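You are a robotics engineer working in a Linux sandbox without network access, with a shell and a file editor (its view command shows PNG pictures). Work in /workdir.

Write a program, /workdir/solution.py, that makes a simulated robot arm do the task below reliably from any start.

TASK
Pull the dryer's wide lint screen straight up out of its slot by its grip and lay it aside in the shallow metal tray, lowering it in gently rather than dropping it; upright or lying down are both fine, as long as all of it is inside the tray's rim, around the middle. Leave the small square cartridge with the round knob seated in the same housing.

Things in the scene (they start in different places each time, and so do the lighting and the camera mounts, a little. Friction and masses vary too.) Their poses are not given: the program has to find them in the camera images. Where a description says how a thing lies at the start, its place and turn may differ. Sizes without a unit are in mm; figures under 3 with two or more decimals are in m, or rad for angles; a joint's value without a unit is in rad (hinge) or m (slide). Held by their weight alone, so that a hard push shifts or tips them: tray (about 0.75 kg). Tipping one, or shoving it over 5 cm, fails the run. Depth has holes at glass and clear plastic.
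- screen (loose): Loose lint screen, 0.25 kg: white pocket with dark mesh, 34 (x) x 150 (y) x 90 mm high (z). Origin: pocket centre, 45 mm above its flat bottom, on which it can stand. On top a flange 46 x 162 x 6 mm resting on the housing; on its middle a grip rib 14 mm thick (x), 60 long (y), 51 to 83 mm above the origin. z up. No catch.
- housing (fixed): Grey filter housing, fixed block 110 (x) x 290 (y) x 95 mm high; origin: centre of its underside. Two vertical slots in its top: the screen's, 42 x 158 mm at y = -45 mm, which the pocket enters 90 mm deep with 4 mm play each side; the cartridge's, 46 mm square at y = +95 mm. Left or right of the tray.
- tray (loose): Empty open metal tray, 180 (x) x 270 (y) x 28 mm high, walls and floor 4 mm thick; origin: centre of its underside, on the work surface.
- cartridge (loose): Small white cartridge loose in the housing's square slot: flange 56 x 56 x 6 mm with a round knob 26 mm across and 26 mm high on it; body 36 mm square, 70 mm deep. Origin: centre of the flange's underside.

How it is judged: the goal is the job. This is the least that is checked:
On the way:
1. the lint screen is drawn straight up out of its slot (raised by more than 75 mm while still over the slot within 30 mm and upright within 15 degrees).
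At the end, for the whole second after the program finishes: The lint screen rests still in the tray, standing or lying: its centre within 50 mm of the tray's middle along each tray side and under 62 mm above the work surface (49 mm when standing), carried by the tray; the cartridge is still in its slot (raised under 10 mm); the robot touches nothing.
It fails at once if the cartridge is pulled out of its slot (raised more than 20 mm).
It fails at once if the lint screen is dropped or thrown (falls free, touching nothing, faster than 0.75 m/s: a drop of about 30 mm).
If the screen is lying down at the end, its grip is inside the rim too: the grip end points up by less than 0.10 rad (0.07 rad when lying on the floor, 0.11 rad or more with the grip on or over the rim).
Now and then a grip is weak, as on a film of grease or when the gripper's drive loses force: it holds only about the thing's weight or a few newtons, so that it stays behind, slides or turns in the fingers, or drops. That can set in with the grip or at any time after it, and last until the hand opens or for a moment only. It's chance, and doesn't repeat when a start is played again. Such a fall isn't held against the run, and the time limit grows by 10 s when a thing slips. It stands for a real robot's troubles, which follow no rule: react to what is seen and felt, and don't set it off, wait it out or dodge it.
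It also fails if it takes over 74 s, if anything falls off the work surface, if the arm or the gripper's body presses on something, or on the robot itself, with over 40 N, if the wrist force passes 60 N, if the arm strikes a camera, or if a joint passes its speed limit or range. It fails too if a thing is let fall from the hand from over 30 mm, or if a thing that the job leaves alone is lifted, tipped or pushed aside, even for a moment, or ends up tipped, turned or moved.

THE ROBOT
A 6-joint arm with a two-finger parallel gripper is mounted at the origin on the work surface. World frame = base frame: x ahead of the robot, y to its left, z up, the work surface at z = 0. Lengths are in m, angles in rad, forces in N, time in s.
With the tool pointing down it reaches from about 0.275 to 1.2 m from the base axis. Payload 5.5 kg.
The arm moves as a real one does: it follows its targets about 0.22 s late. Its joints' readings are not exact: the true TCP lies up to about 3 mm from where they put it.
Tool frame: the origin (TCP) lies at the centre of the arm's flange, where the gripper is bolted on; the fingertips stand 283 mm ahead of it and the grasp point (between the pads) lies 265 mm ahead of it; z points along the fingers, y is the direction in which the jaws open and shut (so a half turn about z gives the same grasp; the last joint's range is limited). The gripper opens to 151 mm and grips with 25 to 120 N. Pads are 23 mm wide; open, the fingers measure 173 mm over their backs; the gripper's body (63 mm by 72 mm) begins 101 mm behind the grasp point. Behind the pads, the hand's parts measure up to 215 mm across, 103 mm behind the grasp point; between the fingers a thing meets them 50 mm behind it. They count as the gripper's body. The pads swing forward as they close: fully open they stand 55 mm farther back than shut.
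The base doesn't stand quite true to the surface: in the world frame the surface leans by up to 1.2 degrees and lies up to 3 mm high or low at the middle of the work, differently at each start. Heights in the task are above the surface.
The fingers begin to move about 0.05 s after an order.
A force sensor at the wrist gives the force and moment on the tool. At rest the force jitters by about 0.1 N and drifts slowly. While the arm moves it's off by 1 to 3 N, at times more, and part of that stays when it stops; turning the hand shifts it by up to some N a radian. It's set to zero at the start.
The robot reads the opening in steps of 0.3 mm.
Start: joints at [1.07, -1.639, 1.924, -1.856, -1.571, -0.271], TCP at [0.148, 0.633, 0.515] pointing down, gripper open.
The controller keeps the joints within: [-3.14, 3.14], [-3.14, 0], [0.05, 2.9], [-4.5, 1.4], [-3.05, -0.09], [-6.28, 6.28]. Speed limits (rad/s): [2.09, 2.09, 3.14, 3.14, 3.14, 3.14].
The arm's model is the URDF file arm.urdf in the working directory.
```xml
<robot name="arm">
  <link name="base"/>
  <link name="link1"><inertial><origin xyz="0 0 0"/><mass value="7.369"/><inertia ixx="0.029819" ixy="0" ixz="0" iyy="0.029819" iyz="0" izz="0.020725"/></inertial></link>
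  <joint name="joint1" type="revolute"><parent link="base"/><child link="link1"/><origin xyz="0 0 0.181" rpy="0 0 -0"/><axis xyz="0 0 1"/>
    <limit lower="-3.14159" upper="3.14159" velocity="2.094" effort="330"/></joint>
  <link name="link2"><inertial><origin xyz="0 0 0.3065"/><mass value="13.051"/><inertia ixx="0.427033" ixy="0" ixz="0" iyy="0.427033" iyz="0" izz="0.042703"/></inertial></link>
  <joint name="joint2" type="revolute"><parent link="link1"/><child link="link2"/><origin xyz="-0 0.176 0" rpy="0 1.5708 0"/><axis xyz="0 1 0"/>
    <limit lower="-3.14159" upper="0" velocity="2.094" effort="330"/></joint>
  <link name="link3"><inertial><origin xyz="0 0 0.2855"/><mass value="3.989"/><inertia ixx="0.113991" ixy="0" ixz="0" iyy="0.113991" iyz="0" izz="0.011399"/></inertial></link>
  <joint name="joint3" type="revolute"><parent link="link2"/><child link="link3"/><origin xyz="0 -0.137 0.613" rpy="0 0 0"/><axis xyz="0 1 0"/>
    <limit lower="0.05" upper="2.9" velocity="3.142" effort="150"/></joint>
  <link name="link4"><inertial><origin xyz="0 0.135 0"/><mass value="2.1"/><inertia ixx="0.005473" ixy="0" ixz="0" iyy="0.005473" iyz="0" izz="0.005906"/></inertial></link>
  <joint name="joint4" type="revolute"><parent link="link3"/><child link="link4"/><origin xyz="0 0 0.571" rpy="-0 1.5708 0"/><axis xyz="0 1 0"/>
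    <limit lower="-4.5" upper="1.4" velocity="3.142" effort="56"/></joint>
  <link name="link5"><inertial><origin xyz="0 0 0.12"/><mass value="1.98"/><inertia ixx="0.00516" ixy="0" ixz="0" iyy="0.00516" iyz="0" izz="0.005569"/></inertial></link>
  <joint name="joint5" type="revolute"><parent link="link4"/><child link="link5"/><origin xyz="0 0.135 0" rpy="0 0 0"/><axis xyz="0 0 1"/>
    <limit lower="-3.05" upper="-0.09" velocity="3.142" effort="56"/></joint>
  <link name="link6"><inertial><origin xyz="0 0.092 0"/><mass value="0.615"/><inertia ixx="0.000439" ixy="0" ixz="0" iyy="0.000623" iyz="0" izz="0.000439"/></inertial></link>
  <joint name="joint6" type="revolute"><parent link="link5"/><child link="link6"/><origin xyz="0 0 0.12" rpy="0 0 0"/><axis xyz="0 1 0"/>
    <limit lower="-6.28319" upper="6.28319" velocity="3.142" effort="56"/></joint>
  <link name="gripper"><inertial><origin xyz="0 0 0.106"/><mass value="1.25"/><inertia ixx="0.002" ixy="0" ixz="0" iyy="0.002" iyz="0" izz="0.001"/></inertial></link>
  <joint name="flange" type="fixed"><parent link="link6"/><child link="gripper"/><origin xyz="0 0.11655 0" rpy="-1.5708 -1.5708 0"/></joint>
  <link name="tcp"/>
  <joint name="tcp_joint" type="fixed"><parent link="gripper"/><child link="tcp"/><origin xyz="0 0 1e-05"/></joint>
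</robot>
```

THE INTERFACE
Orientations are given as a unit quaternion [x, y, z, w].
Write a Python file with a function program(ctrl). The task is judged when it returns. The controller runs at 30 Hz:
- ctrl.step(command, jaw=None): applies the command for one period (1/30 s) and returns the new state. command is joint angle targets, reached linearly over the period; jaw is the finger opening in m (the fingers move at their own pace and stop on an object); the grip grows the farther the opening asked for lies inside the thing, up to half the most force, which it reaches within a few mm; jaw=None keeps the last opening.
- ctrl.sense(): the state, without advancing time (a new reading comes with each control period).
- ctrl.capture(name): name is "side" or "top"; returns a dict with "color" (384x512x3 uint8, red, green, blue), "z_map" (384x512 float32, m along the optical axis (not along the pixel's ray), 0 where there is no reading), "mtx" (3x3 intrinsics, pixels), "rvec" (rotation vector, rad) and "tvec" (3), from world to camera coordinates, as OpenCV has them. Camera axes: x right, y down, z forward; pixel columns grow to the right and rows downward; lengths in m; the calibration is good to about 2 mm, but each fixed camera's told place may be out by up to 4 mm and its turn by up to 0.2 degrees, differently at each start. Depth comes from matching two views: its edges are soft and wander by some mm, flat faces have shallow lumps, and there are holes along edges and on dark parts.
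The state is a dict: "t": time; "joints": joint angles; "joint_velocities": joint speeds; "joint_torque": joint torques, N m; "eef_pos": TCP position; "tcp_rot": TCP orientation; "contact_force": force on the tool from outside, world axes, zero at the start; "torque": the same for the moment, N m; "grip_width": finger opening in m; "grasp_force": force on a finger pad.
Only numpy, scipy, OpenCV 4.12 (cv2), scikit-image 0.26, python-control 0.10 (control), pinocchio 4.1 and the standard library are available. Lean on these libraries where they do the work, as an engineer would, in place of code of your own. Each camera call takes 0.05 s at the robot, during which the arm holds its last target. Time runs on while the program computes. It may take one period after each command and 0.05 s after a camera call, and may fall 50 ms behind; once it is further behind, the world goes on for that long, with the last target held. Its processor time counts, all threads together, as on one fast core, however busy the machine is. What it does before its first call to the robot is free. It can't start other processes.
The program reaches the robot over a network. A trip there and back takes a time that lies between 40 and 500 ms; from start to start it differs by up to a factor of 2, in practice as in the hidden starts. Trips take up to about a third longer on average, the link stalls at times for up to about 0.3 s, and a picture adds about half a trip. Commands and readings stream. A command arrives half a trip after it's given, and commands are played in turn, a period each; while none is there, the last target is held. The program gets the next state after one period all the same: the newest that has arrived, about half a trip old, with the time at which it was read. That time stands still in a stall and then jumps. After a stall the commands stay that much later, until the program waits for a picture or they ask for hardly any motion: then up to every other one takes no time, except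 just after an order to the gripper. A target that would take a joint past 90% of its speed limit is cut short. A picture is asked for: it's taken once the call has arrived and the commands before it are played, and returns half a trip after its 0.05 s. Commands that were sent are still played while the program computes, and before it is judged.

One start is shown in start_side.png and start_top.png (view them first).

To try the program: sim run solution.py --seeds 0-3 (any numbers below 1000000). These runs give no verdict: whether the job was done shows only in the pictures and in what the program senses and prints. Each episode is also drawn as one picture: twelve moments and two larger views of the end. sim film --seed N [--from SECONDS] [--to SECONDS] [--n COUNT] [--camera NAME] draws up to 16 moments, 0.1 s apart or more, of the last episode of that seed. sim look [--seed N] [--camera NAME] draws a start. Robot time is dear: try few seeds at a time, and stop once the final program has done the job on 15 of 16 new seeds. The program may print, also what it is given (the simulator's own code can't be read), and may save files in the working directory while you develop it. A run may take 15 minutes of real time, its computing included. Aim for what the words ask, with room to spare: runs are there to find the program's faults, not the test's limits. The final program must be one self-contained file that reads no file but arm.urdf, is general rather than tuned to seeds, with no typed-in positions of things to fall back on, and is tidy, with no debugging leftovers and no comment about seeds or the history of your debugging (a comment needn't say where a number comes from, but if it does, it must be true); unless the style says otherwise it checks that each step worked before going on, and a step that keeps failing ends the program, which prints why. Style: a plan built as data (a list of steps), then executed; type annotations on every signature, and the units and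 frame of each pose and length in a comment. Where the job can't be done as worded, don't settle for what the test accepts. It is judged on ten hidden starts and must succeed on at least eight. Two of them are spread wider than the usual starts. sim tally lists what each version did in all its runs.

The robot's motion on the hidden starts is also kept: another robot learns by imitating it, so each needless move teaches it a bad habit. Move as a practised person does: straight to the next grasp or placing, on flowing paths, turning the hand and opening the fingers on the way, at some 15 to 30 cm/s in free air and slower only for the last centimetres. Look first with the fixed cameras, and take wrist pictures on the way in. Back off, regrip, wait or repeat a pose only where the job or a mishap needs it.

View /workdir/start_side.png

View /workdir/start_top.png

```bash
cd /workdir; ls -la; sim --help; sim run --help; nproc
```

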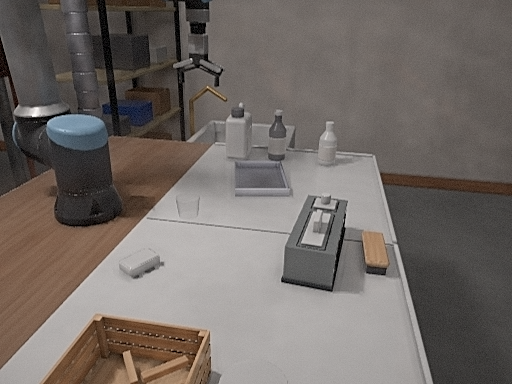

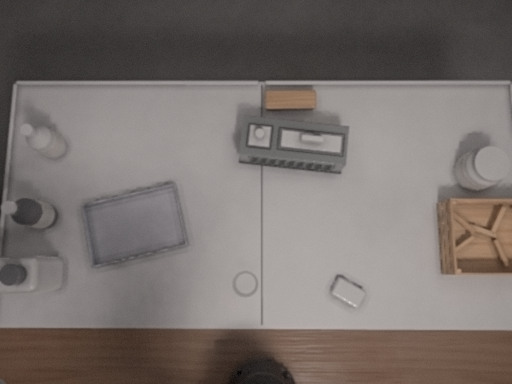

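```text
total 528
drwxr-xr-x  3 agent agent   4096 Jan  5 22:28 .
drwxr-xr-x 23 root  root    4096 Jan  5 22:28 ..
-rw-r--r--  1 agent agent   2861 Jan  1  1970 arm.urdf
drwxr-xr-x  2 agent agent   4096 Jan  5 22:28 pics
-rw-r--r--  1 agent agent 299711 Jan  1  1970 start_side.png
-rw-r--r--  1 agent agent 219617 Jan  1  1970 start_top.png
usage: sim [-h] {run,look,film,tally} ...

positional arguments:
  {run,look,film,tally}

options:
  -h, --help            show this help message and exit
usage: sim run [-h] [--seeds SEEDS] [--film] program

positional arguments:
  program

options:
  -h, --help     show this help message and exit
  --seeds SEEDS
  --film
4
```

```bash
cd /workdir; mkdir -p data; cat > cap.py <<'E'
import numpy as np, pickle, time, os
def program(ctrl):
    s=ctrl.sense(); print(s)
    d={'s':s}
    for k in ['top','side','top','side']:
        d.setdefault(k,[]).append(ctrl.capture(k)); print(k, ctrl.sense()['t'])
    tag='%d'%(abs(d['top'][0]['tvec'][0])*1e7)
    print(tag, os.getcwd())
    pickle.dump(d,open('data/c_%s.pkl'%tag,'wb'))
E
sim look --help; sim film --help; time sim run cap.py --seeds 0-5; ls data pics; sim tally
```

```text
usage: sim look [-h] [--seed SEED] [--camera CAMERA]

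options:
  -h, --help       show this help message and exit
  --seed SEED
  --camera CAMERA
usage: sim film [-h] [--seed SEED] [--from START] [--to STOP] [--n N]
                [--camera CAMERA]

options:
  -h, --help       show this help message and exit
  --seed SEED
  --from START
  --to STOP
  --n N
  --camera CAMERA
seed 0: ran (3.57 s)
  peaks (forces smoothed over 0.04 s; joint_speed as a share of its limit): {'wrist_N': 0.04, 'joint_speed': 0.0}
  printed:
    {'t': 0.0, 'joints': array([ 1.06999857, -1.63870061,  1.92420265, -1.85629955, -1.57080041,
           -0.27100385]), 'joint_velocities': array([ 0.0004804 , -0.0002843 , -0.00115719, -0.00085634, -0.00065284,
           -0.00029916]), 'joint_torque': array([ 1.12402913e-01, -4.12131846e+01, -4.69968654e+01, -4.53339909e+00,
           -3.22546416e-02,  1.69027281e-02]), 'eef_pos': array([0.14806685, 0.63292565, 0.51520943]), 'tcp_rot': array([7.83510325e-01, 6.21378766e-01, 1.33676794e-06, 1.65304797e-06]), 'contact_force': array([0., 0., 0.]), 'torque': array([-7.98158269e-05, -1.12303418e-03,  6.79335057e-04]), 'grasp_force': 0.0, 'grip_width': 0.150699}
    top 0.3833
    side 0.925
    top 1.4833
    side 2.1
    253419 /workdir
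seed 1: ran (3.18 s)
  peaks (forces smoothed over 0.04 s; joint_speed as a share of its limit): {'wrist_N': 0.04, 'joint_speed': 0.0}
  printed:
    {'t': 0.0, 'joints': array([ 1.07000028, -1.63869902,  1.92420018, -1.85630117, -1.57079995,
           -0.27099912]), 'joint_velocities': array([-1.82225402e-04,  2.33095425e-04, -9.55412169e-04,  5.71613717e-05,
            1.33517392e-03,  1.18472044e-03]), 'joint_torque': array([-8.53266464e-01, -3.97248880e+01, -4.72634243e+01, -4.58527888e+00,
           -1.18665024e-02,  3.93395010e-02]), 'eef_pos': array([0.14806639, 0.63292716, 0.51521027]), 'tcp_rot': array([7.83511260e-01, 6.21377587e-01, 2.39824151e-06, 9.52272911e-07]), 'contact_force': array([0., 0., 0.]), 'torque': array([0.01301661, 0.00867724, 0.0049048 ]), 'grasp_force': 0.0, 'grip_width': 0.150699}
    top 0.325
    side 0.7667
    top 1.25
    side 1.7417
    455423 /workdir
seed 2: ran (3.81 s)
  peaks (forces smoothed over 0.04 s; joint_speed as a share of its limit): {'wrist_N': 0.04, 'joint_speed': 0.0}
  printed:
    {'t': 0.0, 'joints': array([ 1.07000289, -1.6386989 ,  1.9242014 , -1.85629977, -1.57080176,
           -0.27099763]), 'joint_velocities': array([-7.25536959e-04, -5.65882306e-04, -1.17892790e-05,  6.10575686e-04,
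           -1.38273486e-05, -7.56448441e-04]), 'joint_torque': array([ 3.41658581e-01, -4.16573785e+01, -4.69291703e+01, -4.52099554e+00,
           -2.17781657e-02, -3.04443055e-02]), 'eef_pos': array([0.1480647 , 0.63292704, 0.51520922]), 'tcp_rot': array([7.83510912e-01, 6.21378025e-01, 1.49028776e-06, 2.31931944e-06]), 'contact_force': array([0., 0., 0.]), 'torque': array([-0.00019982,  0.00189103,  0.00142601]), 'grasp_force': 0.0, 'grip_width': 0.150699}
    top 0.425
    side 1.0417
    top 1.6417
    side 2.325
    142236 /workdir
seed 3: ran (2.92 s)
  peaks (forces smoothed over 0.04 s; joint_speed as a share of its limit): {'wrist_N': 0.03, 'joint_speed': 0.0}
  printed:
    {'t': 0.0, 'joints': array([ 1.07000112, -1.63869923,  1.92419966, -1.8562999 , -1.57079741,
           -0.27100006]), 'joint_velocities': array([-0.00115666,  0.00061325, -0.0005959 ,  0.00097938, -0.00078338,
           -0.00031925]), 'joint_torque': array([ 1.07156257e+00, -4.17715902e+01, -4.69228480e+01, -4.47089546e+00,
            5.52450852e-02, -6.02995095e-03]), 'eef_pos': array([0.14806556, 0.63292736, 0.51521061]), 'tcp_rot': array([ 7.83510707e-01,  6.21378284e-01,  1.65815832e-06, -1.13181525e-07]), 'contact_force': array([0., 0., 0.]), 'torque': array([-0.01024725,  0.001605  ,  0.00781174]), 'grasp_force': 0.0, 'grip_width': 0.150699}
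    top 0.2917
    side 0.6917
    top 1.0917
    side 1.5
    385608 /workdir
seed 4: ran (3.36 s)
  peaks (forces smoothed over 0.04 s; joint_speed as a share of its limit): {'wrist_N': 0.03, 'joint_speed': 0.0}
  printed:
    {'t': 0.0, 'joints': array([ 1.07000066, -1.63869886,  1.92420084, -1.85629844, -1.5707994 ,
           -0.2710002 ]), 'joint_velocities': array([-7.00837332e-06,  2.95938543e-04, -3.72076916e-04, -4.84936355e-04,
           -6.77445361e-04,  2.33927832e-04]), 'joint_torque': array([-6.42609157e-01, -3.98163092e+01, -4.72967545e+01, -4.57509655e+00,
           -7.55868548e-02, -2.30315514e-02]), 'eef_pos': array([0.14806588, 0.63292685, 0.51520941]), 'tcp_rot': array([7.83510808e-01, 6.21378157e-01, 6.60222431e-07, 1.39122380e-06]), 'contact_force': array([0., 0., 0.]), 'torque': array([ 0.00181778, -0.00339986,  0.01590967]), 'grasp_force': 0.0, 'grip_width': 0.150699}
    top 0.3833
    side 0.875
    top 1.35
    side 1.875
    351331 /workdir
seed 5: ran (3.21 s)
  peaks (forces smoothed over 0.04 s; joint_speed as a share of its limit): {'wrist_N': 0.03, 'joint_speed': 0.0}
  printed:
    {'t': 0.0, 'joints': array([ 1.07000121, -1.63870082,  1.92420037, -1.85630256, -1.57079913,
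           -0.27100258]), 'joint_velocities': array([ 2.49748967e-05,  1.44900824e-03, -8.03989637e-04, -7.67937883e-04,
            3.71837291e-04, -9.99024113e-05]), 'joint_torque': array([ 1.73848069e-01, -4.18529140e+01, -4.69630948e+01, -4.48092515e+00,
           -8.64757265e-02,  1.96667712e-02]), 'eef_pos': array([0.14806548, 0.63292691, 0.51521144]), 'tcp_rot': array([ 7.83509898e-01,  6.21379304e-01,  3.62299327e-06, -7.24107225e-09]), 'contact_force': array([0., 0., 0.]), 'torque': array([-0.01531132, -0.00538516, -0.00130627]), 'grasp_force': 0.0, 'grip_width': 0.150699}
    top 0.475
    side 0.9083
    top 1.3333
    side 1.7667
    324933 /workdir
6 run
data:
c_142236.pkl
c_253419.pkl
c_324933.pkl
c_351331.pkl
c_385608.pkl
c_455423.pkl

pics:
version 1, cap.py: 6 runs, on seeds 0-5; peak wrist force 0 N, highest fall 0 mm, largest shift of a thing to be left alone 0 mm
The program as it stands hasn't run.

real	0m7.204s
user	0m0.021s
sys	0m0.004s
```

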